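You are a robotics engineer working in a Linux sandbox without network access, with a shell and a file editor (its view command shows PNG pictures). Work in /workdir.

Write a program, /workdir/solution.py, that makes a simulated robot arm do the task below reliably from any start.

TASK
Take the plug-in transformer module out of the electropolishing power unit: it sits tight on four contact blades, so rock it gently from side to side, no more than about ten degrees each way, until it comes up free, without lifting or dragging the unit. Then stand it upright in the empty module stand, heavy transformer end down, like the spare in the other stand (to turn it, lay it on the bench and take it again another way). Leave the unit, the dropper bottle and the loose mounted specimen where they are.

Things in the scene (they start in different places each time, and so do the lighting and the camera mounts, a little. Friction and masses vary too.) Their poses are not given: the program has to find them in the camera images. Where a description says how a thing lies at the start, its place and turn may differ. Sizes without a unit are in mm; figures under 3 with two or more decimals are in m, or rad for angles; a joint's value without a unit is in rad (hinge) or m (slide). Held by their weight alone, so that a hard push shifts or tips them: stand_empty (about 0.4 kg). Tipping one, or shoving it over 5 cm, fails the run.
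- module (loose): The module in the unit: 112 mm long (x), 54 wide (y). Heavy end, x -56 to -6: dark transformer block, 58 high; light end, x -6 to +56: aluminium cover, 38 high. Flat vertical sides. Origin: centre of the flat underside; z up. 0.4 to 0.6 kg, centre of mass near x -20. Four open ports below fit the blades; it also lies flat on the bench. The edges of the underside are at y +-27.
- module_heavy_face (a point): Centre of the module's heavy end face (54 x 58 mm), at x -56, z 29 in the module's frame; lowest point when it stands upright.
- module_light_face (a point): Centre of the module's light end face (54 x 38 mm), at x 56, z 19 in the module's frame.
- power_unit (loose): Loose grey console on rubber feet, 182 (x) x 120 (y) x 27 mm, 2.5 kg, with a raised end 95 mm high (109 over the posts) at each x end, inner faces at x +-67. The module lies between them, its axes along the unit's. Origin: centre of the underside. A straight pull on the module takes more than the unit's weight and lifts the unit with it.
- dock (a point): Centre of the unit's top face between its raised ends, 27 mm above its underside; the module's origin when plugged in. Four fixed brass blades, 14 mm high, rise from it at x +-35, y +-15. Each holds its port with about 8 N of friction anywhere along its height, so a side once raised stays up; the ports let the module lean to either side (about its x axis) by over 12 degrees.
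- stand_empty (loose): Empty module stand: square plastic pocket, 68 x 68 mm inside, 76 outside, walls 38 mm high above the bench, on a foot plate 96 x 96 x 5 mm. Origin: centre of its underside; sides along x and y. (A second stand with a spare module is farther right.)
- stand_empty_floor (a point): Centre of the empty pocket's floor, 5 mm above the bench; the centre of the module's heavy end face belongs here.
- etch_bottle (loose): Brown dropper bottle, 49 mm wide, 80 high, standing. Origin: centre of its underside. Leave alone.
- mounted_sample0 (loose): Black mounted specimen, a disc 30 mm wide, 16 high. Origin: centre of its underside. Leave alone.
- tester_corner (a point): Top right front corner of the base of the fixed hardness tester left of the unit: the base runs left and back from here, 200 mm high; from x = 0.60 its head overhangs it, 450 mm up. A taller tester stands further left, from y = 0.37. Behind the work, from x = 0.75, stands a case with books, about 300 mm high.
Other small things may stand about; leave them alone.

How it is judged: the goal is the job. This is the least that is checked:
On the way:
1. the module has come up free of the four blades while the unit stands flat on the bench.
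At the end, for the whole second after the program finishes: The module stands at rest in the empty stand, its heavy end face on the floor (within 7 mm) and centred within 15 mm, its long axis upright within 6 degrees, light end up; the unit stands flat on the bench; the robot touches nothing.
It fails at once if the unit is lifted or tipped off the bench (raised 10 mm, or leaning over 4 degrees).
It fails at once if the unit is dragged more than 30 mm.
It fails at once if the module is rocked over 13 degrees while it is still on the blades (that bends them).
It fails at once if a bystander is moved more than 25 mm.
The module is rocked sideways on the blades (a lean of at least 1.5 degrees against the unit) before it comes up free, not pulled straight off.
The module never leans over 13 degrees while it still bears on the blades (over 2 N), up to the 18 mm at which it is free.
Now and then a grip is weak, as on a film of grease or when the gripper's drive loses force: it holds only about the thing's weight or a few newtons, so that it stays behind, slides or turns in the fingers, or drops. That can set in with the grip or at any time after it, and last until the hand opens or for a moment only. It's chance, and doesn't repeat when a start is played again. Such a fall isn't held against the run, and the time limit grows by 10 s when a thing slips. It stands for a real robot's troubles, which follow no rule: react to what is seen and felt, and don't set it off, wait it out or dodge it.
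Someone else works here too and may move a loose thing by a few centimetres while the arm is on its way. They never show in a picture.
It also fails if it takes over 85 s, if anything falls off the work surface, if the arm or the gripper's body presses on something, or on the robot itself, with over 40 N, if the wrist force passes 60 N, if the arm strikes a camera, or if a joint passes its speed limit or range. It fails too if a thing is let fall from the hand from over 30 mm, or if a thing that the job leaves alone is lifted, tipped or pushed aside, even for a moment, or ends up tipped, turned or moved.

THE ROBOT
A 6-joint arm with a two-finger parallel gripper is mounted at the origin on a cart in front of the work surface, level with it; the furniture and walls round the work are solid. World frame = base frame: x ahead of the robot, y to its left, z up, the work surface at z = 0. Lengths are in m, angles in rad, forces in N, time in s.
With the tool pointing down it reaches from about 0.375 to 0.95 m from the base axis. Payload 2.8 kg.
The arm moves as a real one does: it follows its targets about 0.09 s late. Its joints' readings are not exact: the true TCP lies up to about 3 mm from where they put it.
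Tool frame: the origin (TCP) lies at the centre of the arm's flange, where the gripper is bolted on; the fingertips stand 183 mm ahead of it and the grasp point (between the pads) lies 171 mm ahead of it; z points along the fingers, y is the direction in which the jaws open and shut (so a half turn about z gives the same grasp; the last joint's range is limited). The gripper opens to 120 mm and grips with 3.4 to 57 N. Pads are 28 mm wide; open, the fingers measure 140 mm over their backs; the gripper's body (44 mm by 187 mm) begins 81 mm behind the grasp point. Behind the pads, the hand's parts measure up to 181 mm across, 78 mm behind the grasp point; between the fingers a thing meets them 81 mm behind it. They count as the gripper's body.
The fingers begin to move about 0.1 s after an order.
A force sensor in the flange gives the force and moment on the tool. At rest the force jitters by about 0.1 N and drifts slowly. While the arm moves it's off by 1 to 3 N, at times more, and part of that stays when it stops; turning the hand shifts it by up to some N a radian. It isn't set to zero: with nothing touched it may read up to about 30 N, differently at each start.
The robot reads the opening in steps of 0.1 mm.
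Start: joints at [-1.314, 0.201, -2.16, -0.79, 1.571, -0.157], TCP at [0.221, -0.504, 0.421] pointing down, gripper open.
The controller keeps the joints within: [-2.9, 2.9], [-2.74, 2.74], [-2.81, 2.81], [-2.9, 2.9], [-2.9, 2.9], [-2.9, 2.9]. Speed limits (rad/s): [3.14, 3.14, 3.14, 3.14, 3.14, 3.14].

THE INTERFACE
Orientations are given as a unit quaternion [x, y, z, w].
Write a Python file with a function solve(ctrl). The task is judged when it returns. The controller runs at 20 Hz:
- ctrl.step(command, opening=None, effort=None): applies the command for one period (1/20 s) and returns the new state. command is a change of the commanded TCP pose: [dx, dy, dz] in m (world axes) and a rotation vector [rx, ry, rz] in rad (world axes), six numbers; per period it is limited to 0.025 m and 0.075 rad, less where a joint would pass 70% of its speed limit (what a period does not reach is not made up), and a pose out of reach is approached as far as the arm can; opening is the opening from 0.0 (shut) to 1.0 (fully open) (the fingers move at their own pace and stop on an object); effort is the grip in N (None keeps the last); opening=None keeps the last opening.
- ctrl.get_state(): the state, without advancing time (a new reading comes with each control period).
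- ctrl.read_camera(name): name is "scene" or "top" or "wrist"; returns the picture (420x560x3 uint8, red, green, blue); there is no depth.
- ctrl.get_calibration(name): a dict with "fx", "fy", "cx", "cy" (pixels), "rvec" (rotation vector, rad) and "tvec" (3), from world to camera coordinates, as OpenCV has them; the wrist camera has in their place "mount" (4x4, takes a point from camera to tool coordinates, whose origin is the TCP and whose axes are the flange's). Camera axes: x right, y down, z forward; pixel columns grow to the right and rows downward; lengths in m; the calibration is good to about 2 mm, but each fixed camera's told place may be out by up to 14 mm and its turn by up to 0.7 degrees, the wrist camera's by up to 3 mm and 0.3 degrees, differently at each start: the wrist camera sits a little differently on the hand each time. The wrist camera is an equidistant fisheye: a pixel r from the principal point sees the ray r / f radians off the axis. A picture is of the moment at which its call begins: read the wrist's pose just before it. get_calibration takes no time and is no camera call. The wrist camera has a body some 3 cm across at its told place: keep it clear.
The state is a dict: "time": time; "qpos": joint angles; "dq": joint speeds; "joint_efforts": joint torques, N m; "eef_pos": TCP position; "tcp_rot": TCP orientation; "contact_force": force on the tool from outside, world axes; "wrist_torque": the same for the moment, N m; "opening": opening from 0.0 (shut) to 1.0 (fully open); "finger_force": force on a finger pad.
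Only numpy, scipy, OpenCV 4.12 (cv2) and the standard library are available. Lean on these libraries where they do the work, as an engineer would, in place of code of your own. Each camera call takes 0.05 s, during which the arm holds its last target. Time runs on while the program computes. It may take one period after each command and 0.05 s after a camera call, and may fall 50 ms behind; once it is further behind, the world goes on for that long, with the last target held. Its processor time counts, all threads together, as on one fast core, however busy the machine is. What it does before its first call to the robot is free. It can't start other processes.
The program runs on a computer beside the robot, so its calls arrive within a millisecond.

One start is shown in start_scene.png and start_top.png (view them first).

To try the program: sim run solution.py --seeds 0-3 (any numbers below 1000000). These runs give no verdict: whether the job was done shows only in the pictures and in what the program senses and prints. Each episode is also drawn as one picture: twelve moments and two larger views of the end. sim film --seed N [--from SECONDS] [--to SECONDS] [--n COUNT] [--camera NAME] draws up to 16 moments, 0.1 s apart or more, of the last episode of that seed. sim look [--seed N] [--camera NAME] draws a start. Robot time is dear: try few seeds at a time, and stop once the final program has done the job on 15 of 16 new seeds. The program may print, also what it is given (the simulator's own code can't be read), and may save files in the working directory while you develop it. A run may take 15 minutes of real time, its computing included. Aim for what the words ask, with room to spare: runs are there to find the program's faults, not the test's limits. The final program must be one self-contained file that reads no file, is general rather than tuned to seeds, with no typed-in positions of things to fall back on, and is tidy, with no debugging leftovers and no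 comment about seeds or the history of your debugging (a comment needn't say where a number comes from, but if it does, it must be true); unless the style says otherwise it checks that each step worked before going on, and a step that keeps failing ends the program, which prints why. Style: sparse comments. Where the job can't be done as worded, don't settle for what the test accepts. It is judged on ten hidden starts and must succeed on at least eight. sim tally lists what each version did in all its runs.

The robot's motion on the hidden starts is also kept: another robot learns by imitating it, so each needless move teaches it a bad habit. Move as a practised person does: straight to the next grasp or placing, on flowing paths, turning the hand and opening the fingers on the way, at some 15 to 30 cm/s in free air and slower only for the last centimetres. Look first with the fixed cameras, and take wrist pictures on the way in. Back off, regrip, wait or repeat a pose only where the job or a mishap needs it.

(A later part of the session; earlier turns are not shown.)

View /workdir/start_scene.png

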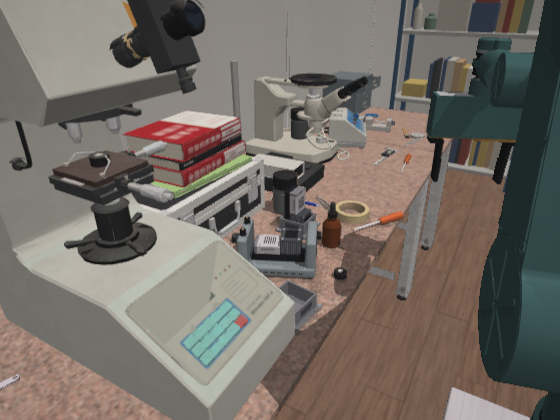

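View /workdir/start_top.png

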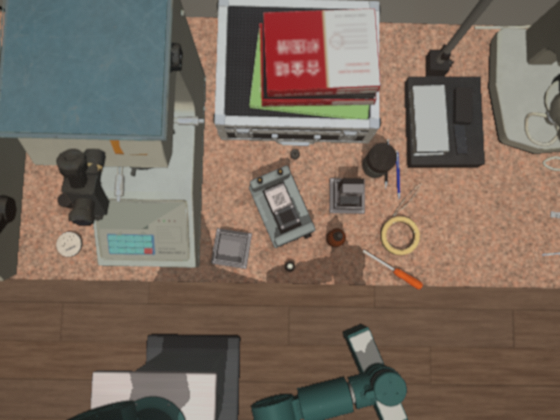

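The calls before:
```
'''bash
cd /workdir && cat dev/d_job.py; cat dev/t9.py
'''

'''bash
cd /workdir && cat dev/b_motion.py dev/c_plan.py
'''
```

```text
from c_plan import *
#BODY

# ---------------------------------------------------------------- the job

GRIP = 57.0
LEAN = np.radians(7)
PULL = 13.0
BLADE_HEIGHT, BLADE_X, BLADE_Y = 14 * MM, 35 * MM, 15 * MM
GOOD_FIT, FOUND, SURE_FIT = 0.6, 0.65, 0.76
FLAT = (0.01, 0.01, 0.005, 0.004, 0.004, 0.1)
LOOSE = (0.01, 0.01, 0.01, 0.15, 0.15, 0.15)
IN_HAND = (0.02, 0.004, 0.02, 0.012, 0.3, 0.012)
FALLEN = (0.02, 0.02, 0.04, 0.5, 0.5, 0.5)
CENTRE = np.array([-10, 0, 25]) * MM
LEANING = [rot(tilt * axis) @ rest[:3, :3] for tilt in (0.45, -0.45) for axis in (X, Y) for rest in RESTS]
UP = np.r_[Z, 0, 0, 0]
ATTEMPTS = 7
TIME_LIMIT = 80


class Mishap(Exception):
    """A step went wrong in a way that another try may put right."""


class Bump(Mishap):
    pass


class Slip(Mishap):
    pass


class Moved(Mishap):
    pass


def finish(work):
    """Run a generator to its end and return its result."""
    while True:
        try:
            next(work)
        except StopIteration as done:
            return done.value


def likeness(view, M, others):
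    """How well the picture agrees, from 0 to 1, with the module's dark and light parts at this pose."""
    eye = view.camera[:3, 3]
    ray = apply(inv(M), eye) - MODULE.points
    seen = ((ray * MODULE.normals).sum(1) > 0.3 * np.linalg.norm(ray, axis=1)) & ~hidden(MODULE.points, apply(inv(M), eye), MODULE.boxes)
    at = view.pixels(apply(M, MODULE.points))
    usable = seen & (view.valid.take(at) > 0)
    for B, boxes in others:
        usable &= ~hidden(apply(inv(B) @ M, MODULE.points), apply(inv(B), eye), boxes)
    if usable.sum() < 15:
        return 0.0
    shade, at = MODULE.shade[usable], at[usable]
    light = view.log_light.take(at) - np.median(view.log_light[view.bare() > 0])
    low, high = (np.interp(shade, (-1.5, -0.7, 0, 0.6, 0.9), limits) for limits in ((-9, -2.5, -1.8, -2.5, -1.15), (-0.7, -0.2, 0.5, 9, 9)))
    in_sight = min(1, 1.4 * usable.sum() / seen.sum())
    return np.mean((light > low) & (light < high) & (view.grey.take(at) > 0.3)) * np.sqrt(in_sight)


def lowest(M):
    return apply(M, MODULE.corners)[:, 2].min()


def settled(M):
    """The nearest pose in which the module rests squarely on the bench."""
    rest = nearest_rest(M)
    matrix = rot(heading((M[:3, :3] @ rest[:3, :3].T)[:, 0]) * Z) @ rest[:3, :3]
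    return pose(matrix, (apply(M, CENTRE) - matrix @ CENTRE) * [1, 1, 0] + rest[:3, 3])


class Job:
    def __init__(self, ctrl):
        self.arm = Arm(ctrl)
        self.top_cal, self.wrist_cal = ctrl.get_calibration('top'), ctrl.get_calibration('wrist')
        self.top_shift = np.zeros(3)
        self.clutter = np.zeros(MAP.shape[:2], np.uint8)
        self.looked, self.seen_bare = np.zeros((2,) + MAP.shape[:2], bool)
        self.hue = self.bottle = self.held = self.spot = None
        self.level, self.seat = True, DOCK

    # ------------------------------------------------------------ seeing

    def wrist_view(self):
        image, state = self.arm.picture('wrist')
        tool = tool_pose(state)
        self.view_tool = tool
        return View(image, self.wrist_cal, tool @ self.wrist_cal['mount'], self.hue, tool, state['opening'] * 120)

    def top_view(self):
        image, state = self.arm.picture('top')
        cal, tool = self.top_cal, tool_pose(state)
        view = View(image, cal, shifted(inv(pose(rot(cal['rvec']), cal['tvec'])), self.top_shift), self.hue)
        view.cover(tool, hand_boxes(120) + [box(0, 100, -45, 25, -10, 45)], 0.015)
        points, _ = arm_spheres(tool)
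        elbow = joints(tool)[-1]
        for point in np.vstack([points, np.linspace(points[-3], elbow, 8), np.linspace(elbow, SHOULDER * Z, 6)]):
            radius = 0.075 * cal['fx'] / np.linalg.norm(point - view.camera[:3, 3])
            cv2.circle(view.valid, view.project(point).astype(int).tolist(), int(radius), 0, -1)
        return view

    def register(self, top, wrist):
        shift = registration(top, wrist)
        if shift is not None:
            self.top_shift = self.top_shift + shift
            top.camera = shifted(top.camera, shift)

    def survey(self):
        top = self.top_view()
        self.hue = top.bench_hue
        wrist = self.wrist_view()
        self.register(top, wrist)
        self.inspect(wrist)
        self.unit, score = search_bench(top, UNIT, pose())
        if score < 1.0:
            raise Failure('the power unit is not in sight')
        self.module = self.unit @ DOCKED
        self.stand, self.spare = find_stands(top, self.unit)
        self.edge = front_edge(top)
        self.eye = top.camera[:3, 3]
        self.note_clutter(top)
        self.rebuild()

    def things(self):
        things = [(self.unit, UNIT_SOLID), (self.stand, STAND_SOLID), (self.spare, SPARE_SOLID)]
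        return things + ([] if self.bottle is None else [(self.bottle, BOTTLE_SOLID)])

    def erase(self, things):
        """Take what the top camera sees of known things out of the clutter."""
        for T, boxes in things:
            for b in boxes:
                points = apply(T, corners(b + [[-7 * MM], [7 * MM]]))
                self.clutter[footprint(points + (points - self.eye) * (points[:, 2:] / (self.eye[2] - points[:, 2:])))] = 0

    def note_clutter(self, top):
        bottle = find_bottle(top, self.edge)
        self.bottle = self.bottle if bottle is None else bottle
        at = top.pixels(MAP)
        seen = (top.valid.take(at) > 0) & (MAP[..., 0] > self.edge)
        light = top.light.take(at)
        self.clutter[seen] = ((top.bare().take(at) == 0) | (light < 0.3 * np.median(light[seen])))[seen]
        self.erase(self.things() + [(self.module, MODULE.boxes)])

    def inspect(self, view):
        """Note the bench that a wrist picture shows bare: it sees thin things that the top camera misses."""
        at, kernel = view.pixels(MAP), np.ones((5, 5))
        looked = (cv2.erode(view.valid, kernel).take(at) > 0) & (np.linalg.norm(MAP - view.camera[:3, 3], axis=-1) < 0.62)
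        self.looked |= looked
        self.seen_bare |= looked & (cv2.erode(view.bare(), kernel).take(at) > 0)

    def rebuild(self):
        self.erase(self.things())
        self.mapped_stand = self.stand
        field = distance_field(clutter_heights(self.clutter), self.things())
        self.planner = Planner(field, doubt_map(self.looked, self.seen_bare), self.edge, self.wrist_cal['mount'][:3, 3])

    def refresh_map(self, top, wrist_views):
        """Generator: bring the map up to date from new pictures, a piece at a time."""
        for view in wrist_views:
            self.inspect(view)
            yield
        if wrist_views:
            self.register(top, wrist_views[len(wrist_views) // 2])
            yield
        for name in ('spare', 'stand'):
            T, score = search_near(top, STAND, getattr(self, name), 0.05, 0.4)
            if score > 0.65 and top.valid.take(top.pixels(apply(T, STAND.corners))).mean() > 0.7:
                setattr(self, name, T)
            yield
        any(self.sight_stand(view) for view in wrist_views[:-3:-1])
        yield
        self.note_clutter(top)
        yield
        self.rebuild()

    def occluders(self):
        return [(self.unit, UNIT_BOXES), (self.spare, SPARE_SOLID[-1:])]

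    def sight_stand(self, view):
        """Update the stand's pose if this wrist picture shows it well."""
        view.cover(self.module, MODULE.boxes, 3 * MM)
        if view.valid.take(view.pixels(apply(self.stand, STAND.points))).mean() < 0.15:
            return False
        others = self.occluders() + [(self.module, MODULE.boxes)]
        T, quality = fit(view, STAND, self.stand, FLAT, shifted(self.stand, -self.stand[2, 3] * Z), others=others)
        if quality < SURE_FIT:
            start, _ = search_near(view, STAND, self.stand, 0.048, 0.3, others=self.occluders())
            start = search_edges(view, STAND, turned(start, Z, np.arange(-2, 3) * 0.06), square(0.018, 2.5 * MM), others)
            T, quality = max((T, quality), fit(view, STAND, start, FLAT, others=others), key=lambda f: f[1])
        if quality < FOUND or gap(T, self.spare)[0] < 0.08:
            return False
        self.stand = pose(rot(heading(T[:, 0]) * Z), T[:3, 3])
        return True

    def on_unit(self, M):
        x, y, z = apply(inv(self.unit) @ M, np.array([-0.015, 0, 0.025]))
        return abs(x) < 0.09 and abs(y) < 0.06 and z > DOCK

    def on_blades(self, M):
        A = inv(self.unit @ DOCKED) @ M
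        return np.abs(A[:2, 3]).max() < 0.012 and -0.012 < A[2, 3] < 0.02 and A[0, 0] > 0.9 and A[2, 2] > 0.9

    def in_stand(self, M):
        foot = apply(inv(self.stand) @ M, np.array([-56, 0, 29]) * MM)
        return np.linalg.norm(foot[:2]) < 0.012 and abs(foot[2] - POCKET_FLOOR) < 0.006 and M[2, 0] > np.cos(np.radians(4))

    def sight_module(self, view):
        """Update the pose of the resting module from a wrist picture; it may have been moved a few centimetres."""
        others, slack = self.occluders(), FLAT if self.level else LOOSE
        M, quality = fit(view, MODULE, self.module, slack, others=others)
        plugged = self.level and self.on_blades(self.module)
        if quality < SURE_FIT:
            if plugged:
                unit, _ = search_near(view, UNIT, self.unit, 0.048, 0.25)
                start, others = unit @ inv(self.unit) @ self.module, [(unit, UNIT_BOXES)]
            else:
                start, _ = search_near(view, MODULE, self.module, 0.048, 0.3, on_bench=not self.on_unit(self.module), others=others)
            start = search_edges(view, MODULE, turned(start, Z, np.arange(-2, 3) * 0.07), square(0.018, 3 * MM), others)
            M, quality = max((M, quality), fit(view, MODULE, start, slack, others=others), key=lambda f: f[1])
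        if quality < GOOD_FIT:
            return False
        self.module = M
        if plugged:
            self.unit = pose(rot(heading(M[:, 0]) * Z), M[:3, 3] * [1, 1, 0])
        return True

    def sight_resting(self, view, start):
        """Update the pose of a module that may lie askew, taking it to rest squarely if that fits as well."""
        others = self.occluders() + [(self.stand, STAND.boxes)]
        self.module, quality = fit(view, MODULE, start, LOOSE, others=others)
        self.level = False
        if not self.on_unit(self.module) and nearest_rest(self.module)[2, :3] @ self.module[2, :3] > 0.97:
            flat = settled(self.module)
            if np.linalg.norm((apply(flat, CENTRE) - self.stand[:3, 3])[:2]) < 0.03:
                flat = shifted(flat, POCKET_FLOOR * Z)
            flat, flat_quality = fit(view, MODULE, search_edges(view, MODULE, [flat], square(0.01, 2 * MM), others), FLAT, others=others)
            if flat_quality > quality - 0.08:
                self.module, self.level, quality = flat, True, flat_quality
        return quality

    def sight_held(self, view):
        """Update the module's pose in the hand; returns how far and by what angle it has slipped since the grip."""
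        tool, others = self.view_tool, self.occluders() + [(self.stand, STAND.boxes)]
        expected = tool @ inv(self.held)
        options = dict(others=others, axes=tool[:3, :3])
        M, quality = fit(view, MODULE, expected, IN_HAND, ranges=(4, 3, 3), **options)
        pads = apply(self.held, GRASP * Z)
        for reach, step, turns in ((0.012, 2 * MM, np.arange(-5, 6) * 0.05), (0.048, 3 * MM, np.arange(-18, 19) * 0.1)):
            if quality > SURE_FIT - 0.05:
                break
            slides = square(reach, step) @ tool[:3, [0, 2, 1]].T
            ranking = rank_edges(view, MODULE, turned(expected, tool[:3, 1], turns, pads), slides, others)
            for _, start in ranking[:int(reach / step / 3)]:
                found, found_quality = fit(view, MODULE, start, IN_HAND, **options)
                if found_quality * likeness(view, found, others) ** 0.5 > quality + 0.03:
                    M, quality = found, found_quality
        if quality < GOOD_FIT:
            raise Slip('the module is no longer seen in the hand')
        self.module, self.held = M, inv(M) @ tool
        slide = np.linalg.norm(apply(self.held, GRASP * Z) - apply(self.gripped, GRASP * Z))
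        return slide, gap(self.held, self.gripped)[1]

    def check_grip(self, view, slide_limit=0.009, turn_limit=0.25):
        slide, turn = self.sight_held(view)
        if slide > slide_limit or turn > turn_limit:
            raise Slip(f'the module slipped {slide / MM:.0f} mm and {np.degrees(turn):.0f} degrees in the fingers')

    def feel_grip(self):
        if self.held is not None and self.arm.width < self.grip_width - 4:
            raise Slip('the module has left the fingers')

    # ------------------------------------------------------------ moving

    def follow(self, path, looks=(), look=None, width=None, gate=0.03, rim=None, touch=False):
        """Run along a path. With each length in `looks` to go, look() may give a better end pose, which is
        blended in before the last `gate` metres. With `touch`, go on slowly at the end until the load is set down."""
        arm = self.arm
        times, left = timing(path, rim, 0.02 if touch else 0.0)
        looks = sorted(mark for mark in looks if mark < left[0])
        wanted, eased, correction = np.zeros((3, 6))
        usual, push, t, looked = arm.force(), np.zeros(3), 0.0, arm.time
        while t < times[-1] or np.linalg.norm((wanted - correction) * METRIC) > 0.5 * MM:
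            to_go = np.interp(t, times, left)
            weak = self.held is not None and arm.state['finger_force'] < GRIP / 2 and arm.time > looked + 0.3
            if looks and (to_go <= looks[-1] or weak):
                looks, looked = [mark for mark in looks if mark < to_go], arm.time
                goal = look()
                if goal is not None:
                    wanted = goal - path[-1]
                    wanted[3] = (wanted[3] + np.pi) % (2 * np.pi) - np.pi
                    if np.linalg.norm((wanted - correction) * METRIC) > 0.02 + 0.4 * max(to_go - gate, 0):
                        raise Moved('the target has been moved')
            eased += 0.5 * (wanted - eased)
            correction += 0.5 * (eased - correction)
            behind = np.linalg.norm((wanted - correction) * METRIC)
            t += DT * np.clip(1.5 - behind / (0.004 + 0.5 * max(to_go - gate, 0)), 0.05, 1)
            free = np.linalg.norm(push) < 5 and not (touch and to_go < (rim or 0.012))
            arm.step(np.array([np.interp(t, times, column) for column in path.T]) + correction, width, free=free)
            self.feel_grip()
            push = arm.force(2) - usual
            if touch and to_go < 0.006 and push[2] > 5:
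                return
            if np.linalg.norm(push) > 12:
                self.back_off()
                raise Bump('the hand met something on its way')
            usual = usual + 0.12 * push
        if touch and not self.lower(0.012, usual):
            raise Slip('nothing was felt under the module')

    def back_off(self):
< truncated lines 315-415 >
...   return pose(rot((angle - first) * axis), pivot) @ shifted(start, offset)

        def clear():
            M = arm.tool @ inv(self.held)
            return M[2, 3] - self.seat - BLADE_Y * abs(M[2, 1]) - BLADE_X * abs(M[2, 0]) - BLADE_HEIGHT

        for swing in range(12):
            goal = side * max((LEAN, 0.6 * LEAN), key=lambda a: 8 * a - 0.1 * self.planner.arm_risk(leaning(side * a)[None])[0])
            count = int(4 + 45 * abs(goal - lean))
            for angle in lean + (goal - lean) * (1 - np.cos(np.pi * np.arange(1, count + 1) / count)) / 2:
                force = arm.force(2)
                offset[:2] += np.clip(4e-5 * force[:2], -0.5 * MM, 0.5 * MM)
                offset[2] += 0.6 * BLADE_Y * abs(angle - lean) + np.clip(5e-5 * (PULL + force[2]), -MM, 0.4 * MM)
                lean = angle
                arm.step(hand_of(leaning(lean)))
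                self.feel_grip()
                if arm.state['finger_force'] < GRIP / 2:
                    raise Slip('the grip has gone weak')
                if clear() > MM and force[2] > -PULL + 2:
                    self.check_grip(self.wrist_view(), 0.005, 0.1)
                    if clear() > 0:
                        return
                next(background, None)
            self.check_grip(self.wrist_view(), 0.005, 0.1)
            side = -side
        raise Failure('the module does not come off its blades')

    def carry_marks(self, path):
        """Where to check the grip: just after lifting, and half way along a long carry."""
        length = np.linalg.norm(np.diff(path, axis=0) * METRIC, axis=1).sum()
        return [length - 0.035] + [length / 2] * int(length > 0.45)

    def watch_load(self):
        """Check the grip and look for the stand. Returns whether it was seen; the map follows if it was moved."""
        view = self.wrist_view()
        self.check_grip(view)
        seen = self.sight_stand(view)
        if gap(self.stand, self.mapped_stand)[0] > 0.01:
            self.rebuild()
        return seen

    def set_down(self, spot, rise):
        """Carry the held module to a spot on the bench and let go of it there."""
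        def goal():
            return hand_of(spot @ self.held) + 4 * MM * UP

        def room():
            return self.planner.room(spot[None], MODULE_SPHERES)[0]

        def look():
            self.watch_load()
            if room() < min(8 * MM, planned_room):
                raise Moved('the stand has been moved into the way')
            return goal()

        planned_room = room()
        path = self.planner.route(self.arm.hand, goal(), rise, 0.03, self.grip_width, self.held)
        self.follow(path, self.carry_marks(path) + [0.08], look, touch=True)
        self.release()
        self.module, self.level = settled(self.module), True

    def lay_down(self):
        """Take the module from above, rock it free if it is plugged in, and lay it on a clear part of the bench."""
        def cost(grasp):
            tool = self.module @ grasp.tool
            return 4 * grasp.blind + travel(self.arm.hand, hand_of(tool)) + self.planner.arm_risk(tool[None])[0]

        self.take(min(lifting_grasps(self.module), key=cost))
        planning = self.plan_spot(self.top_view())
        if self.on_blades(self.module):
            self.rock(planning)
        finish(planning)
        if self.spot is None:
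            raise Failure('there is no room on the bench to lay the module down')
        self.set_down(self.spot, 0.045)

    def turning_grasp(self):
        """The best grasp that stands the module up from where it lies, or None."""
        if self.on_unit(self.module) or nearest_rest(self.module)[2, :3] @ self.module[2, :3] < 0.96:
            return None
        self.rebuild()
        grasps = turning_grasps(self.module)
        costs = [self.planner.turnings(self.module[None], self.arm.hand[None], grasp, self.stand)[0] for grasp in grasps]
        return grasps[np.argmin(costs)] if min(costs) < TOO_RISKY else None

    def insert(self, rise):
        """Turn the held module upright on the way to the stand and lower it into the pocket."""
        arm, seen = self.arm, []
        hands, costs = self.planner.placings(self.stand, self.held, self.grip_width)
        way = (costs + travel(arm.hand, hands)).argmin()
        if costs[way] > TOO_RISKY:
            raise Mishap('the hand has no room at the stand with this grip')

        def goal():
            return hand_of(self.stand @ IN_STAND[way] @ self.held) + 4 * MM * UP

        def look():
            seen.append(self.watch_load())
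            if gap(self.module, self.stand @ IN_STAND[way])[0] < 0.065 and not any(seen[-2:]):
                raise Moved('the stand is not where it was expected')
            if self.planner.placings(self.stand, self.held, self.grip_width)[1][way] > costs[way] + 8:
                raise Moved('this way into the stand is no longer clear')
            return goal()

        path = self.planner.route(arm.hand, goal(), rise, 0.06, self.grip_width, self.held)
        self.follow(path, self.carry_marks(path) + [0.15, 0.09, 0.054], look, gate=0.036, rim=0.029, touch=True)
        self.release()

    def stand_up(self, grasp):
        self.take(grasp)
        for attempt in range(3):
            try:
                return self.insert(0.03 if attempt == 0 else 0.01)
            except (Bump, Moved) as mishap:
                if attempt == 2:
                    raise
                print(f'{mishap}; trying the stand again')
                self.halt()
                self.rise(0.08 - lowest(self.arm.tool @ inv(self.held)))
                self.watch_load()

    def withdraw(self):
        """Lift the open hand clear and see whether the module stands in the pocket."""
        self.rise(apply(self.module, MODULE.corners)[:, 2].max() + 0.03 - self.arm.hand[2])
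        view = self.wrist_view()
        if self.sight_resting(view, self.module) < GOOD_FIT - 0.05 or not self.in_stand(self.module):
            raise Mishap('the module is not seen upright in the stand')

    # ------------------------------------------------------------ putting things right

    def recover(self, mishap):
        arm = self.arm
        self.halt()
        if isinstance(mishap, Moved) and self.held is None:
            return self.rebuild()
        if self.held is not None and arm.width > self.grip_width - 4:
            self.put_down()
        self.release()
        self.locate()

    def guess_held(self):
        """Find the module in the hand, or else take it to hang heavy end down."""
        try:
            self.sight_held(self.wrist_view())
        except Slip:
            tool = self.arm.tool
            M = tool @ inv(self.held)
            if lowest(M) > 0.03 and not self.on_unit(M):
                matrix = np.c_[Z, M[:3, 1], np.cross(Z, M[:3, 1])] if abs(M[2, 1]) < 0.2 else M[:3, :3]
                matrix = Rotation.from_matrix(matrix).as_matrix()
                M = pose(matrix, apply(tool, GRASP * Z) - matrix @ [0.035, 0, 0.025])
            self.module, self.held = M, inv(M) @ tool

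    def put_down(self):
        """Get a doubtfully held module onto something solid."""
        arm = self.arm
        self.guess_held()
        if self.on_blades(self.module) and self.module[2, 3] < self.seat + BLADE_HEIGHT - 2 * MM:
            return
        foot = apply(self.module, np.array([-56, 0, 29]) * MM)
        over_pocket = np.linalg.norm((foot - self.stand[:3, 3])[:2]) < 0.012 and foot[2] < 0.036
        back = (arm.hand - self.grip_hand)[:3]
        if not (over_pocket or lowest(self.module) < 0.012 or (np.linalg.norm(back[:2]) < 0.012 and back[2] < 0.05)):
            rests = sorted(RESTS, key=lambda rest: -rest[2, :3] @ self.module[2, :3])[:3]
            plans = [finish(self.planner.lay_down(arm.hand, self.held, self.grip_width, rest, self.stand, True)) for rest in rests]
            costs = [cost - 8 * rest[2, :3] @ self.module[2, :3] for (_, cost), rest in zip(plans, rests)]
            spot, cost = plans[np.argmin(costs)]
            if cost > 3 * TOO_RISKY:
                raise Failure('there is no room to put the slipping module down')
            self.follow(self.planner.route(arm.hand, hand_of(spot @ self.held) + 0.025 * UP, 0, 0.01, self.grip_width, self.held))
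            self.guess_held()
        tips = apply(arm.tool, finger_spheres(arm.width)[:, :3])[:, 2].min() - 8 * MM
        self.lower(tips, speed=0.03)

    def possible(self, M):
        """Whether the module could lie like this: near the bench, and not inside something else."""
        for T, boxes in self.occluders() + [(self.stand, STAND.boxes)]:
            points = apply(inv(T) @ M, MODULE.points)
            if any(((points > lo + 7 * MM) & (points < hi - 7 * MM)).all(1).sum() > 2 for lo, hi in boxes):
                return False
        return -0.012 < lowest(M) < 0.06

    def search_module(self, view, around, reach, attitudes):
        """The likeliest pose of a fallen module near a point, in any of the attitudes, and a score for it."""
        spots = square(reach, 5 * MM) + around * [1, 1, 0]
        grey = cv2.blur(view.grey * view.valid, (21, 21)).take(view.pixels(spots + 0.04 * Z))
        spots = spots[(grey > 0.7) & (spots[:, 0] > self.edge) & (self.planner.distance(spots + 0.14 * Z) > 0.015)]
        in_unit, in_stand, in_spare = (np.abs(apply(inv(T), spots)[:, :2]) for T in (self.unit, self.stand, self.spare))
        free = (in_unit > [0.1, 0.07]).any(1) & (in_stand > 0.055).any(1) & (in_spare > 0.055).any(1)
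        places = [(spots[free], 0), (spots[(in_stand < 0.055).all(1)], 0.012), (spots[(in_unit < [0.045, 0.07]).all(1)], DOCK + 0.007)]
        best, others = (self.module, 0.0), self.occluders()
        for matrix, (group, floor) in itertools.product(attitudes, places):
            if not len(group) or (floor and matrix[2, 2] < -0.8):
                continue
            middle = group.mean(0)
            start = pose(matrix, middle + (resting(matrix)[2, 3] + floor) * Z - matrix @ CENTRE * [1, 1, 0])
            ranking = rank_edges(view, MODULE, turned(start, Z, np.arange(36) * np.pi / 18, CENTRE), group - middle,
                                 coarseness=2 * MM, hue_weight=0 if floor else 1.5)
            for start in [T for _, T in ranking if self.possible(T)][:4]:
                start = search_edges(view, MODULE, turned(start, Z, np.arange(-2, 3) * 0.06, CENTRE), square(6 * MM, 2 * MM), others)
                M, quality = fit(view, MODULE, start, FALLEN, ranges=(7, 5, 4, 3), others=others)
                if self.possible(M):
                    best = max(best, (M, quality * likeness(view, M, others)), key=lambda f: f[1])
                    #DBG2
            if best[1] > SURE_FIT:
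                break
        return best

    def stray_spot(self):
        """Move the arm aside and find where the top camera sees something new."""
        aside = self.arm.hand.copy()
        aside[:3] = aside[:3] * [1, 1, 0] * 0.4 / np.linalg.norm(aside[:2]) + 0.2 * Z
        self.follow(self.planner.route(self.arm.hand, aside, 0, 0, 120))
        known, top = self.clutter, self.top_view()
        self.clutter = ((top.grey * top.valid).take(top.pixels(MAP)) > 0.6).astype(np.uint8) * (MAP[..., 0] > self.edge)
        self.erase(self.things())
        new = cv2.blur((self.clutter > cv2.dilate(known, np.ones((5, 5)))).astype(np.float32), (11, 11))
        self.clutter = known
        return MAP.reshape(-1, 3)[new.argmax()] if new.max() > 0.3 else self.unit[:3, 3]

    def locate(self):
        """Find the module again: where it was last seen, else from above, else by way of the top camera."""
        arm = self.arm
        view = self.wrist_view()
        quality = self.sight_resting(view, self.module)
        if quality < GOOD_FIT or not (lowest(self.module) < 0.012 or self.on_blades(self.module)):
            around = arm.hand[:3]
            for attempt in range(3):
                if attempt:
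                    around = self.stray_spot() if attempt == 1 or quality < 0.4 else apply(M, CENTRE)
                above = np.r_[around[:2] - 0.03 * rot(arm.hand[3] * Z)[:2, 0], 0.19, arm.hand[3], 0, 0]
                above[3] = np.clip(above[3], heading(above) - 2.6, heading(above) + 2.3)
                self.follow(self.planner.route(arm.hand, above, max(0.13 - arm.hand[2], 0), 0, 120), width=120)
                view = self.wrist_view()
                M, quality = self.search_module(view, around, 0.15, [rest[:3, :3] for rest in RESTS])
                if quality < FOUND and attempt:
                    M, quality = max((M, quality), self.search_module(view, around, 0.08, LEANING), key=lambda f: f[1])
                if quality > FOUND:
                    break
            else:
                raise Failure('the module cannot be found')
            self.sight_resting(view, M)
        self.sight_stand(view)
        self.rebuild()

    def run(self):
        self.survey()
        mishap, mishaps = None, 0
        while mishaps < ATTEMPTS and self.arm.time < TIME_LIMIT:
            try:
                if mishap is not None:
                    self.recover(mishap)
                    mishap = None
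                if not self.in_stand(self.module):
                    grasp = self.turning_grasp()
                    if grasp is None:
                        self.lay_down()
                        continue
                    self.stand_up(grasp)
                return self.withdraw()
            except Mishap as trouble:
                print(f'{self.arm.time:.1f} s: {trouble}')
                mishap, mishaps = trouble, mishaps + 1
        raise Failure('too many tries have gone wrong')


def solve(ctrl):
    try:
        Job(ctrl).run()
        print('the module stands in the stand')
    except Failure as failure:
        print(f'stopped: {failure}')
import time,sys
from t5 import *
src=open('dev/d_job.py').read().replace("#DBG2","LOG.append((quality*likeness(view,M,self.occluders()),quality,floor,M[:3,3]*1e3,M[2,:3]))")
G={'LOG':[]};exec(src,G);Job=G['Job']
np.set_printoptions(precision=1)
class Fake:
    def __init__(s,D): s.D=D;s.i=0
    def get_calibration(s,n): return s.D['cal'][n]
    def get_state(s): return s.D['pics'][min(s.i,len(s.D['pics'])-1)][1]
    def read_camera(s,n): s.i+=1;return s.D['pics'][s.i-1][2]
def job(k):
    D=load(k);f=Fake(D);j=Job(f);j.survey();return D,f,j
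if __name__=='__main__':
  out=[]
  for a in sys.argv[1:]:
    k,t,*o=a.split(':');D,f,j=job(k);f.i=at(D,float(t));v=j.wrist_view();j.sight_stand(v);G['LOG'].clear();t0=time.process_time()
    M,q=j.search_module(v,hand_of(j.view_tool)[:3],.15,[r[:3,:3] for r in G['RESTS']]+(G['LEANING'] if o else []))
    print(a,'%.2f'%q,'%.2f s'%(time.process_time()-t0))
    for x in sorted(G['LOG'],key=lambda x:-x[0])[:4]: print('   %.2f %.2f'%x[:2],*x[2:])
    im=big(D['pics'][f.i-1][2],2);draw(im,v,MODULE,M,2);out.append(cv2.resize(im,(600,450),interpolation=cv2.INTER_AREA))
  sheet(out,3)
```

```text
from a_vision import *
from scipy.ndimage import gaussian_filter1d
#BODY

# ---------------------------------------------------------------- the arm

# A hand pose is six numbers: the grasp point, then yaw, pitch and roll from pointing straight down.
DOWN = np.diag([1.0, -1.0, -1.0])
METRIC = np.array([1, 1, 1, 0.21, 0.21, 0.21])
SHOULDER, SIDESTEP, UPPER_ARM, FOREARM, WRIST, FLANGE = 0.3299, 0.0862, 0.4193, 0.369, 0.1999, 0.0574
JOINT_RANGE = np.array([2.9, 2.74, 2.81, 2.9, 2.9, 2.9])
LAG = 0.083


def tool_of(hand):
    """Tool frames for one hand pose or an array of them."""
    hand = np.asarray(hand)
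    T = np.zeros(hand.shape[:-1] + (4, 4))
    T[..., :3, :3] = Rotation.from_euler('ZYX', hand[..., 3:]).as_matrix() @ DOWN
    T[..., :3, 3] = hand[..., :3] - GRASP * T[..., :3, 2]
    T[..., 3, 3] = 1
    return T


def hand_of(T):
    """The inverse of tool_of, with the yaw on the turn that the last joint can reach."""
    point = T[..., :3, 3] + GRASP * T[..., :3, 2]
    angles = Rotation.from_matrix(T[..., :3, :3] @ DOWN).as_euler('ZYX')
    q = joints(T)[0]
    middle = q[..., 0] - q[..., 5]
    angles[..., 0] = middle + (angles[..., 0] - middle + np.pi) % (2 * np.pi) - np.pi
    return np.concatenate([point, angles], -1)


def joints(T):
    """Joint angles for tool frames, and the wrist's centre, its link's direction, the sideways axis and the elbow."""
    x, y, z = T[..., :3, 0], T[..., :3, 1], T[..., :3, 2]
    centre = T[..., :3, 3] - FLANGE * z
    q1 = np.arctan2(centre[..., 1], centre[..., 0]) - np.arcsin(np.minimum(SIDESTEP / np.hypot(centre[..., 0], centre[..., 1]), 1))
    out = np.stack([np.cos(q1), np.sin(q1), 0 * q1], -1)
    side = np.cross(Z, out)
    link = np.cross(z, side)
    link /= np.linalg.norm(link, axis=-1, keepdims=True) + 1e-9
    r, h = ((centre - WRIST * link) * out).sum(-1), (centre - WRIST * link)[..., 2] - SHOULDER
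    bend = np.arccos(np.clip((r * r + h * h - UPPER_ARM ** 2 - FOREARM ** 2) / (2 * UPPER_ARM * FOREARM), -1, 1))
    q2 = np.arctan2(r, h) - np.arctan2(FOREARM * np.sin(bend), UPPER_ARM + FOREARM * np.cos(bend))
    q4 = np.arctan2((link * out).sum(-1), link[..., 2]) - q2 - bend
    q5 = np.arccos(np.clip(-(z * side).sum(-1), -1, 1))
    q6 = np.arctan2(-(y * link).sum(-1), (x * link).sum(-1))
    elbow = SHOULDER * Z + UPPER_ARM * (np.sin(q2)[..., None] * out + np.cos(q2)[..., None] * Z)
    return np.stack([q1, q2, -bend, q4, q5, q6], -1), centre, link, side, elbow


def smooth_path(stops, step=4 * MM, rounding=0.018):
    """Evenly spaced hand poses along the stops, with the corners rounded."""
    stops = np.array(stops)
    s = np.r_[0, np.cumsum(np.linalg.norm(np.diff(stops, axis=0) * METRIC, axis=1) + 1e-9)]
    ticks = np.linspace(0, s[-1], int(s[-1] / step) + 3)
    path = np.stack([np.interp(ticks, s, column) for column in stops.T], 1)
    pad = len(path) - 1
    path = np.pad(path, ((pad, pad), (0, 0)), 'reflect', reflect_type='odd')
    return gaussian_filter1d(path, min(rounding / ticks[1], pad / 4), axis=0)[pad:-pad]


def timing(path, rim=None, final_speed=0.0, speed=0.28, acceleration=0.8):
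    """Time at each pose of the path, and the length still to go from it. `rim` is a length to go at which to creep."""
    moves = np.diff(path, axis=0) * METRIC
    ds = np.linalg.norm(moves, axis=1) + 1e-9
    left = np.r_[np.cumsum(ds[::-1])[::-1], 0]
    bend = np.linalg.norm(np.diff(moves / ds[:, None], axis=0), axis=1) / ds[1:]
    joint_rate = np.abs(np.diff(np.unwrap(joints(tool_of(path))[0], axis=0), axis=0)).max(1) / ds
    v = np.minimum(speed, 0.035 + 4 * left)
    if rim is not None:
        v = np.minimum(v, 0.03 + 4 * np.maximum(np.abs(left - rim) - 6 * MM, 0))
    v[1:-1] = np.minimum(v[1:-1], np.sqrt(1.3 * acceleration / (bend + 1e-6)))
    v[1:] = np.minimum(v[1:], 1.8 / (joint_rate + 1e-6))
    v[0], v[-1] = 0, final_speed
    for i in range(len(ds)):
        v[i + 1] = min(v[i + 1], np.sqrt(v[i] ** 2 + 2 * acceleration * ds[i]))
    for i in reversed(range(len(ds))):
        v[i] = min(v[i], np.sqrt(v[i + 1] ** 2 + 2 * acceleration * ds[i]))
    return np.r_[0, np.cumsum(2 * ds / (v[1:] + v[:-1]))], left


class Arm:
    """Steers the hand to absolute poses and takes out the arm's sag while it moves freely."""

    def __init__(self, ctrl):
        self.ctrl = ctrl
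        self.state = ctrl.get_state()
        self.sent = self.tool
        self.hand = hand_of(self.tool)
        self.history = [(self.time, self.sent)]
        self.trail = [self.hand]
        self.sag = np.zeros(6)
        self.zero = self.state['contact_force']
        self.forces = [self.zero]

    @property
    def time(self):
        return self.state['time']

    @property
    def tool(self):
        return tool_pose(self.state)

    @property
    def width(self):
        return self.state['opening'] * 120

    def force(self, count=1):
        return np.mean(self.forces[-count:], 0) - self.zero

    def tare(self, count=3):
        self.zero = np.mean(self.forces[-count:], 0)

    def step(self, hand=None, width=None, effort=None, free=False):
        self.hand = self.hand if hand is None else np.array(hand)
        self.trail = self.trail[-7:] + [self.hand]
        T = tool_of(self.hand)
        move = T[:3, 3] - self.sag[:3] - self.sent[:3, 3]
        turn = rotvec(rot(-self.sag[3:]) @ T[:3, :3] @ self.sent[:3, :3].T)
        share = 1 / max(1, np.linalg.norm(move) / 0.024, np.linalg.norm(turn) / 0.074)
        before, self.sent = self.sent, pose(rot(share * turn) @ self.sent[:3, :3], self.sent[:3, 3] + share * move)
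        self.state = self.ctrl.step(share * np.r_[move, turn], None if width is None else width / 120, effort)
        self.history = self.history[-8:] + [(self.time - DT + 1e-6, before), (self.time, self.sent)]
        self.forces = self.forces[-9:] + [self.state['contact_force']]
        if free:
            now = self.tool
            errors = np.array([np.r_[now[:3, 3] - S[:3, 3], rotvec(now[:3, :3] @ S[:3, :3].T)] for _, S in self.history])
            times = [t for t, _ in self.history]
            self.sag += 0.2 * ([np.interp(self.time - LAG, times, column) for column in errors.T] - self.sag)

    def picture(self, name):
        """A picture and the state at its moment."""
        state = self.ctrl.get_state()
        image = self.ctrl.read_camera(name)
        self.state = self.ctrl.get_state()
        return image, state
from b_motion import *
#BODY

# ---------------------------------------------------------------- the bench and what stands on it

CELL = 5 * MM
MAP_ORIGIN = np.array([0.2, -0.95, 0.0])
MAP = grid(MAP_ORIGIN[0] + CELL * np.arange(140), MAP_ORIGIN[1] + CELL * np.arange(220))
LAYERS = 72
FAR = 0.06
CASE_FRONT, TALL = 0.75, 0.3
UNIT_SOLID = UNIT_BOXES + [box(69, 89, -46, 46, 0, 109), box(-104, -91, -46, 46, 0, 90)]
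STAND_SOLID = [box(-48, 48, -48, 48, 0, 5), box(-38, 38, -38, 38, 0, 38)]
SPARE_SOLID = STAND_SOLID + [box(-31, 31, -31, 31, 0, 118)]
BOTTLE_SOLID = [box(-27, 27, -17, 17, 0, 82), box(-17, 17, -27, 27, 0, 82)]


def find_stands(view, unit):
    """The empty stand and the spare's: of the two, the empty one shows the plainer pocket."""
    found, taken = [], [(unit[:3, 3], 0.09)]
    for _ in range(2):
        T, score = search_bench(view, STAND, pose(), np.pi / 2, taken)
        if score < 0.55:
            raise Failure('the two stands are not both in sight')
        ticks = np.arange(-28, 29, 2) * MM
        pocket = sample(view.log_light, view.project(apply(T, grid(ticks, ticks) + 0.02 * Z)))
        found.append((np.hypot(*np.gradient(pocket)).mean(), T))
        taken.append((T[:3, 3], 0.07))
    return [T for _, T in sorted(found, key=lambda f: f[0])]


def find_bottle(view, edge):
    """The dark, red-brown spot on the bench, or None."""
    at = view.pixels(WORK_AREA)
    dark = view.log_light < np.median(view.log_light.take(at)) - 0.4
    brown = (dark & (view.red > view.bench_hue[0] + 0.12) & (view.valid > 0)).astype(np.float32)
    spots = WORK_AREA[WORK_AREA[:, 0] > edge + 0.025]
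    score = cv2.GaussianBlur(brown, (0, 0), 7).take(view.pixels(spots + 0.04 * Z))
    return pose(position=spots[score.argmax()]) if score.max() > 0.15 else None


def speckle(view, points):
    """The fine pattern of the bench top at a grid of points on it."""
    uv = view.project(points)
    light = sample(view.log_light, uv)
    fine = cv2.GaussianBlur(light, (0, 0), 1) - cv2.GaussianBlur(light, (0, 0), 3)
    return np.clip(fine, -0.05, 0.05) * sample(cv2.erode(view.bare(), np.ones((3, 3))), uv)


SPECKLE_GRID = grid(np.arange(0.3, 0.8, 2 * MM), np.arange(-0.7, -0.05, 2 * MM))


def front_edge(view):
    """x of the bench's front edge, where the lighter, speckled top begins."""
    light = np.median(sample(view.log_light, view.project(SPECKLE_GRID)), 1)
    rough = np.log(np.abs(np.diff(speckle(view, SPECKLE_GRID), axis=1)).mean(1) + 1e-4)
    rise = gaussian_filter1d(light + 0.3 * rough, 2, order=1)
    return SPECKLE_GRID[rise[:90].argmax(), 0, 0]


def registration(fixed, wrist):
    """The shift that lays the fixed camera's picture of the bench on the wrist camera's, or None."""
    match = cv2.matchTemplate(np.pad(speckle(fixed, SPECKLE_GRID), 20), speckle(wrist, SPECKLE_GRID), cv2.TM_CCORR)
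    if match.max() - match.mean() <= 6 * match.std():
        return None
    return np.r_[20 - np.array(np.unravel_index(match.argmax(), match.shape)), 0] * 2 * MM


def clutter_heights(clutter):
    """Likely heights of the unnamed things, taken to stand at most about 1.7 times as high as they are wide."""
    clutter = cv2.morphologyEx(clutter, cv2.MORPH_CLOSE, np.ones((3, 3)))
    inside = cv2.distanceTransform(clutter, cv2.DIST_L2, 5) * CELL
    heights = np.where(clutter > 0, 0.025, 0.0)
    for radius, height in ((0.012, 0.04), (0.019, 0.09), (0.033, 0.17), (0.06, TALL)):
        core = inside >= radius
        near = cv2.distanceTransform((~core).astype(np.uint8), cv2.DIST_L2, 5) * CELL < 1.5 * radius
        blobs = cv2.connectedComponents(clutter * near)[1]
        heights[np.isin(blobs, blobs[core])] = height
    return heights


def doubt_map(looked, seen_bare):
    """Cost of laying the module on each cell, for bench that the wrist camera has not shown to be bare."""
    _, blobs, stats, _ = cv2.connectedComponentsWithStats((looked & ~seen_bare).astype(np.uint8))
    suspect = (blobs > 0) & (stats[blobs, cv2.CC_STAT_AREA] > 5)
    return cv2.dilate(np.where(suspect, 24.0, np.where(looked, 0.0, 4.0)), np.ones((5, 5)))


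def footprint(points):
    """Mask of the map cells within the outline of the points."""
    outline = cv2.convexHull(np.round((points - MAP_ORIGIN)[:, 1::-1] / CELL * 16).astype(np.int32))
    return cv2.fillConvexPoly(np.zeros(MAP.shape[:2], np.uint8), outline, 1, shift=4) > 0


def distance_field(heights, things):
    """Distance to the nearest thing on the bench, on a grid in x, y and z."""
    heights = np.where(MAP[..., 0] >= CASE_FRONT, TALL, heights)
    for T, boxes in things:
        for b in boxes:
            points = apply(T, corners(b))
            inside = footprint(points)
            heights[inside] = np.maximum(heights[inside], points[:, 2].max())
    levels = np.round(heights / CELL).astype(int)
    field = np.full((LAYERS,) + heights.shape, FAR ** 2, np.float32)
    for level in np.unique(levels[levels > 0]):
        flat = np.square(cv2.distanceTransform((levels != level).astype(np.uint8), cv2.DIST_L2, 5) * np.float32(CELL))
        top = min(LAYERS, level + int(FAR / CELL))
        above = np.square(np.maximum(np.arange(top) - level, 0) * CELL).astype(np.float32)
        np.minimum(field[:top], flat + above[:, None, None], out=field[:top])
    return np.sqrt(field)


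def spheres(points, radius):
    points = np.unique(np.atleast_2d(points), axis=0)
    return np.c_[points, np.full(len(points), radius)]


BODY_SPHERES = np.vstack([spheres(box_surface(box(-16, 16, -88, 88, 30, 87), 35 * MM)[0], 8 * MM), spheres(-0.005 * Z, 0.042)])
MODULE_SPHERES = np.vstack([spheres(box_surface(b + [[5 * MM], [-5 * MM]], 30 * MM)[0], 5 * MM) for b in MODULE.boxes])


def finger_spheres(width):
    w = width / 2 + 5
    return spheres(np.array(list(itertools.product((-8, 8), (-w, w), (110, 135, 158, 177)))) * MM, 6 * MM)


def arm_spheres(tools):
    """Centres of spheres of 48 mm radius round the wrist and forearm, and the joint angles."""
    q, centre, link, side, elbow = joints(tools)
    knuckle = centre - WRIST * link
    forearm = knuckle - 0.1 * side
    points = [centre, centre - 0.035 * tools[..., :3, 2]] + [centre - d * link for d in (0.05, 0.1, 0.15)]
    points += [knuckle + d * side for d in (0.01, -0.055, -0.12)] + [forearm + u * (elbow - forearm) for u in (0.2, 0.45, 0.7)]
    return np.stack(points, -2), q


# ---------------------------------------------------------------- grasps and plans

UPRIGHT = np.array([[0.0, 0, -1], [0, 1, 0], [1, 0, 0]])
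IN_STAND = [pose(rot(k * np.pi / 2 * Z), POCKET_FLOOR * Z) @ pose(UPRIGHT, -UPRIGHT @ [-56 * MM, 0, 29 * MM]) for k in range(4)]
OPEN_MARGIN = 26


def resting(matrix):
    return pose(matrix, -(MODULE.corners @ matrix[2]).min() * Z)


RESTS = [resting(m) for m in (np.eye(3), UPRIGHT, rot(np.pi / 2 * X), rot(-np.pi / 2 * X), rot(np.pi * X))]


def nearest_rest(M):
    return max(RESTS, key=lambda rest: rest[2, :3] @ M[2, :3])


class Grasp:
    """A tool frame in the module's frame, from the grasp point (mm), the way to the wrist and the jaws' axis."""

    def __init__(self, point, back, jaws, width, cost=0.0):
        back = back / np.linalg.norm(back)
        self.tool = pose(np.c_[np.cross(back, jaws), jaws, -back], np.array(point) * MM + GRASP * back)
        self.width, self.cost = width, cost
        # From the light side or from behind the underside, the module hides the stand from the wrist camera.
        self.blind = self.tool[0, 0] > 0.1 or self.tool[2, 0] < -0.9


def lifting_grasps(M):
    """From above, over the centre of mass."""
    up = M[2, :3]
    jaws, point, width = (Y, (-19, 0, 31), 54) if abs(up[1]) < 0.7 else (Z, (-27, 0, 29), 58)
    if up[0] > 0.7:
        point = (25, 0, 21)
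    return [Grasp(point, up - jaws * (up @ jaws), sign * jaws, width) for sign in (1, -1)]


def turning_grasps(M):
    """Slanting over the light end, so that a quarter turn of the hand stands the module up."""
    up = M[2, :3]
    if up[0] > 0.7:
        return [Grasp((25, 0, 21), X + 0.35 * Z, Y, 54), Grasp((25, 0, 21), X, Y, 54, 1.0)]
    if abs(up[1]) < 0.7:
        jaws, top, width = Y, np.sign(up[2]) * Z, 54
        points = [((x, 0, 26 if up[2] > 0 else 19), cost) for x, cost in ((10, 0), (26, 0.8))]
    else:
        jaws, top, width, points = Z, np.sign(up[1]) * Y, 38, [((24, 0, 19), 0)]
    grasps = [Grasp(point, np.sin(slant) * X + np.cos(slant) * top, sign * jaws, width, cost)
              for (point, cost), slant, sign in itertools.product(points, np.radians([35, 47, 58]), (1, -1))]
    return [grasp for grasp in grasps if not grasp.blind]


def travel(a, b):
    """Rough seconds of motion between hand poses."""
    return np.linalg.norm((a - b) * METRIC, axis=-1) / 0.25


def carry(a, b):
    """Like travel, with extra weight on the distance, since the module could drop."""
    return travel(a, b) + 4 * np.linalg.norm((a - b)[..., :3], axis=-1)


def risk(room, wanted=0.026):
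    """What a clearance costs, in seconds of detour."""
    return 4 * np.square(np.maximum(1 - room / wanted, 0)) + 20 * np.clip(1 - room / (7 * MM), 0, 3)


TOO_RISKY = 30


class Planner:
    def __init__(self, field, doubt, edge, camera):
        self.field, self.doubt, self.edge = field, doubt, edge
        self.hand = np.vstack([BODY_SPHERES, spheres(camera, 0.022), spheres(camera * [0.55, 1, 1], 0.022)])

    def distance(self, points):
        size = self.field.shape
        x, y, z = (np.clip((points[..., k] - MAP_ORIGIN[k]) / CELL + 0.5, 0, n - 1).astype(np.int32)
                   for k, n in enumerate(size[1:] + size[:1]))
        return self.field.take((z * size[1] + x) * size[2] + y)

    def room(self, frames, balls, bench=False):
        """Clearance of spheres carried by each of the frames, from the things and, if asked, from the bench."""
        points = (frames[:, :3].reshape(-1, 4).astype(np.float32) @ np.c_[balls[:, :3], np.ones(len(balls))].T.astype(np.float32))
        points = points.reshape(len(frames), 3, -1).transpose(0, 2, 1)
        distance = self.distance(points)
        if bench:
            distance = np.minimum(distance, points[..., 2])
        return (distance - balls[:, 3]).min(1)

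    def arm_risk(self, tools):
        points, q = arm_spheres(tools)
        arm = np.minimum(self.distance(points) * 1.3, points[..., 2] + np.clip(self.edge - 0.05 - points[..., 0], 0, 0.03)).min(1) - 0.048
        limit = np.minimum((JOINT_RANGE - np.abs(q)).min(1), np.minimum(-q[:, 2] - 0.3, np.sin(q[:, 4]) - 0.25))
        return risk(np.minimum(arm, self.room(tools, self.hand, True))) + risk(limit * 0.14)

    def hand_risk(self, tools, width):
        return self.arm_risk(tools) + risk(self.room(tools, finger_spheres(width + OPEN_MARGIN)), 0.016)

    def placings(self, stand, held, width):
        """Hand poses and costs of the four ways to stand the module in the pocket."""
        tools = stand @ np.array(IN_STAND) @ held
        return hand_of(tools), self.hand_risk(tools, width) + 0.3 * self.arm_risk(pose(position=0.06 * Z) @ tools)

    def turnings(self, modules, hands, grasp, stand):
        """Cost of taking each module pose with the grasp, coming from each hand pose, and standing it up."""
        ends, end_costs = self.placings(stand, grasp.tool, grasp.width)
        if end_costs.min() > TOO_RISKY:
            return np.full(len(modules), np.inf)
        tools = modules @ grasp.tool
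        picks = hand_of(tools)
        onward = (carry(picks[:, None], ends) + end_costs).min(1)
        return grasp.cost + travel(hands, picks) + self.hand_risk(tools, grasp.width) + onward

    def lay_down(self, hand, held, width, rest, stand, slipping=False):
        """Generator: works in small pieces, and returns the best pose on the bench for the module and its cost."""
        spots = WORK_AREA[self.distance(WORK_AREA) > 0.03]
        spots = spots[np.round(spots[:, :2].sum(1) / 0.008) % 2 == 0]
        middle = shifted(rest, -apply(rest, 29 * MM * Z) * [1, 1, 0])
        poses, costs = [], []
        for yaws in np.arange(0, 2 * np.pi, np.pi / 12).reshape(4, -1):
            M = np.vstack([np.tile(pose(rot(yaw * Z)) @ middle, (len(spots), 1, 1)) for yaw in yaws])
            M[:, :3, 3] += np.tile(spots, (len(yaws), 1))
            margin = (M[:, 0, :3] @ MODULE.corners.T).min(1) + M[:, 0, 3] - self.edge
            cost = risk(self.room(M, MODULE_SPHERES), 0.04 if slipping else 0.022) + 2 * risk(margin - 0.005, 0.07 if slipping else 0.03)
            poses.append(M[cost < 12])
            costs.append(cost[cost < 12])
            yield
        M, cost = np.vstack(poses), np.concatenate(costs)
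        if not len(M):
            return None, np.inf
        keep = np.random.default_rng(0).permutation(len(M))[:2000]
        M, cost = M[keep], cost[keep]
        under = (M[:, :2, :3] @ MODULE.points[MODULE.normals @ rest[2, :3] < -0.5].T + M[:, :2, 3:] - MAP_ORIGIN[:2, None]) / CELL
        doubt = self.doubt[tuple(np.round(under).astype(int).transpose(1, 0, 2))]
        cost += (doubt.mean(1) + doubt.max(1)) / 2
        yield
        hands = hand_of(M @ held)
        cost += (2 if slipping else 1) * carry(hand, hands) + self.hand_risk(M @ held, width)
        keep = np.argsort(cost)[:1200]
        M, cost, hands = M[keep], cost[keep], hands[keep]
        onward = np.full(len(M), 2.0 * TOO_RISKY)
        for grasp in turning_grasps(rest):
            yield
            onward = np.minimum(onward, self.turnings(M, hands, grasp, stand))
        best = (cost + onward).argmin()
        return M[best], cost[best]

    def route(self, start, goal, rise, drop, width, held=None):
        """The cheapest path that leaves upward by at least `rise` and arrives downward from at least `drop`."""
        load = finger_spheres(width)
        if held is not None:
            load = np.vstack([load, np.c_[apply(inv(held), MODULE_SPHERES[:, :3]), MODULE_SPHERES[:, 3]]])
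        up, best, best_cost = np.r_[Z, 0, 0, 0], None, np.inf
        for bulge in (0 * X, -0.05 * Y, -0.05 * X, 0.05 * Y):
            options = []
            for a, b in itertools.product((0, 0.03, 0.06, 0.1), repeat=2):
                out, into = start + (rise + a) * up, goal + (drop + b) * up
                options.append([start, out, (out + into) / 2 + np.r_[bulge, 0, 0, 0], into, goal])
            paths = [smooth_path(stops, 0.014) for stops in options]
            tools = tool_of(np.vstack(paths))
            rooms = self.room(tools, load, True)
            risks = np.split(self.arm_risk(tools) + risk(rooms), np.cumsum([len(p) for p in paths]))
            for stops, path, path_risk in zip(options, paths, risks):
                cost = travel(path[1:], path[:-1]).sum() + 0.25 * path_risk.sum()
                if cost < best_cost:
                    best, best_cost = stops, cost
                    worst = path_risk[int(rise / 0.014) + 1:-int(drop / 0.014) - 1].max(initial=0)
            if worst < 4:
                break
        return smooth_path(best)
```

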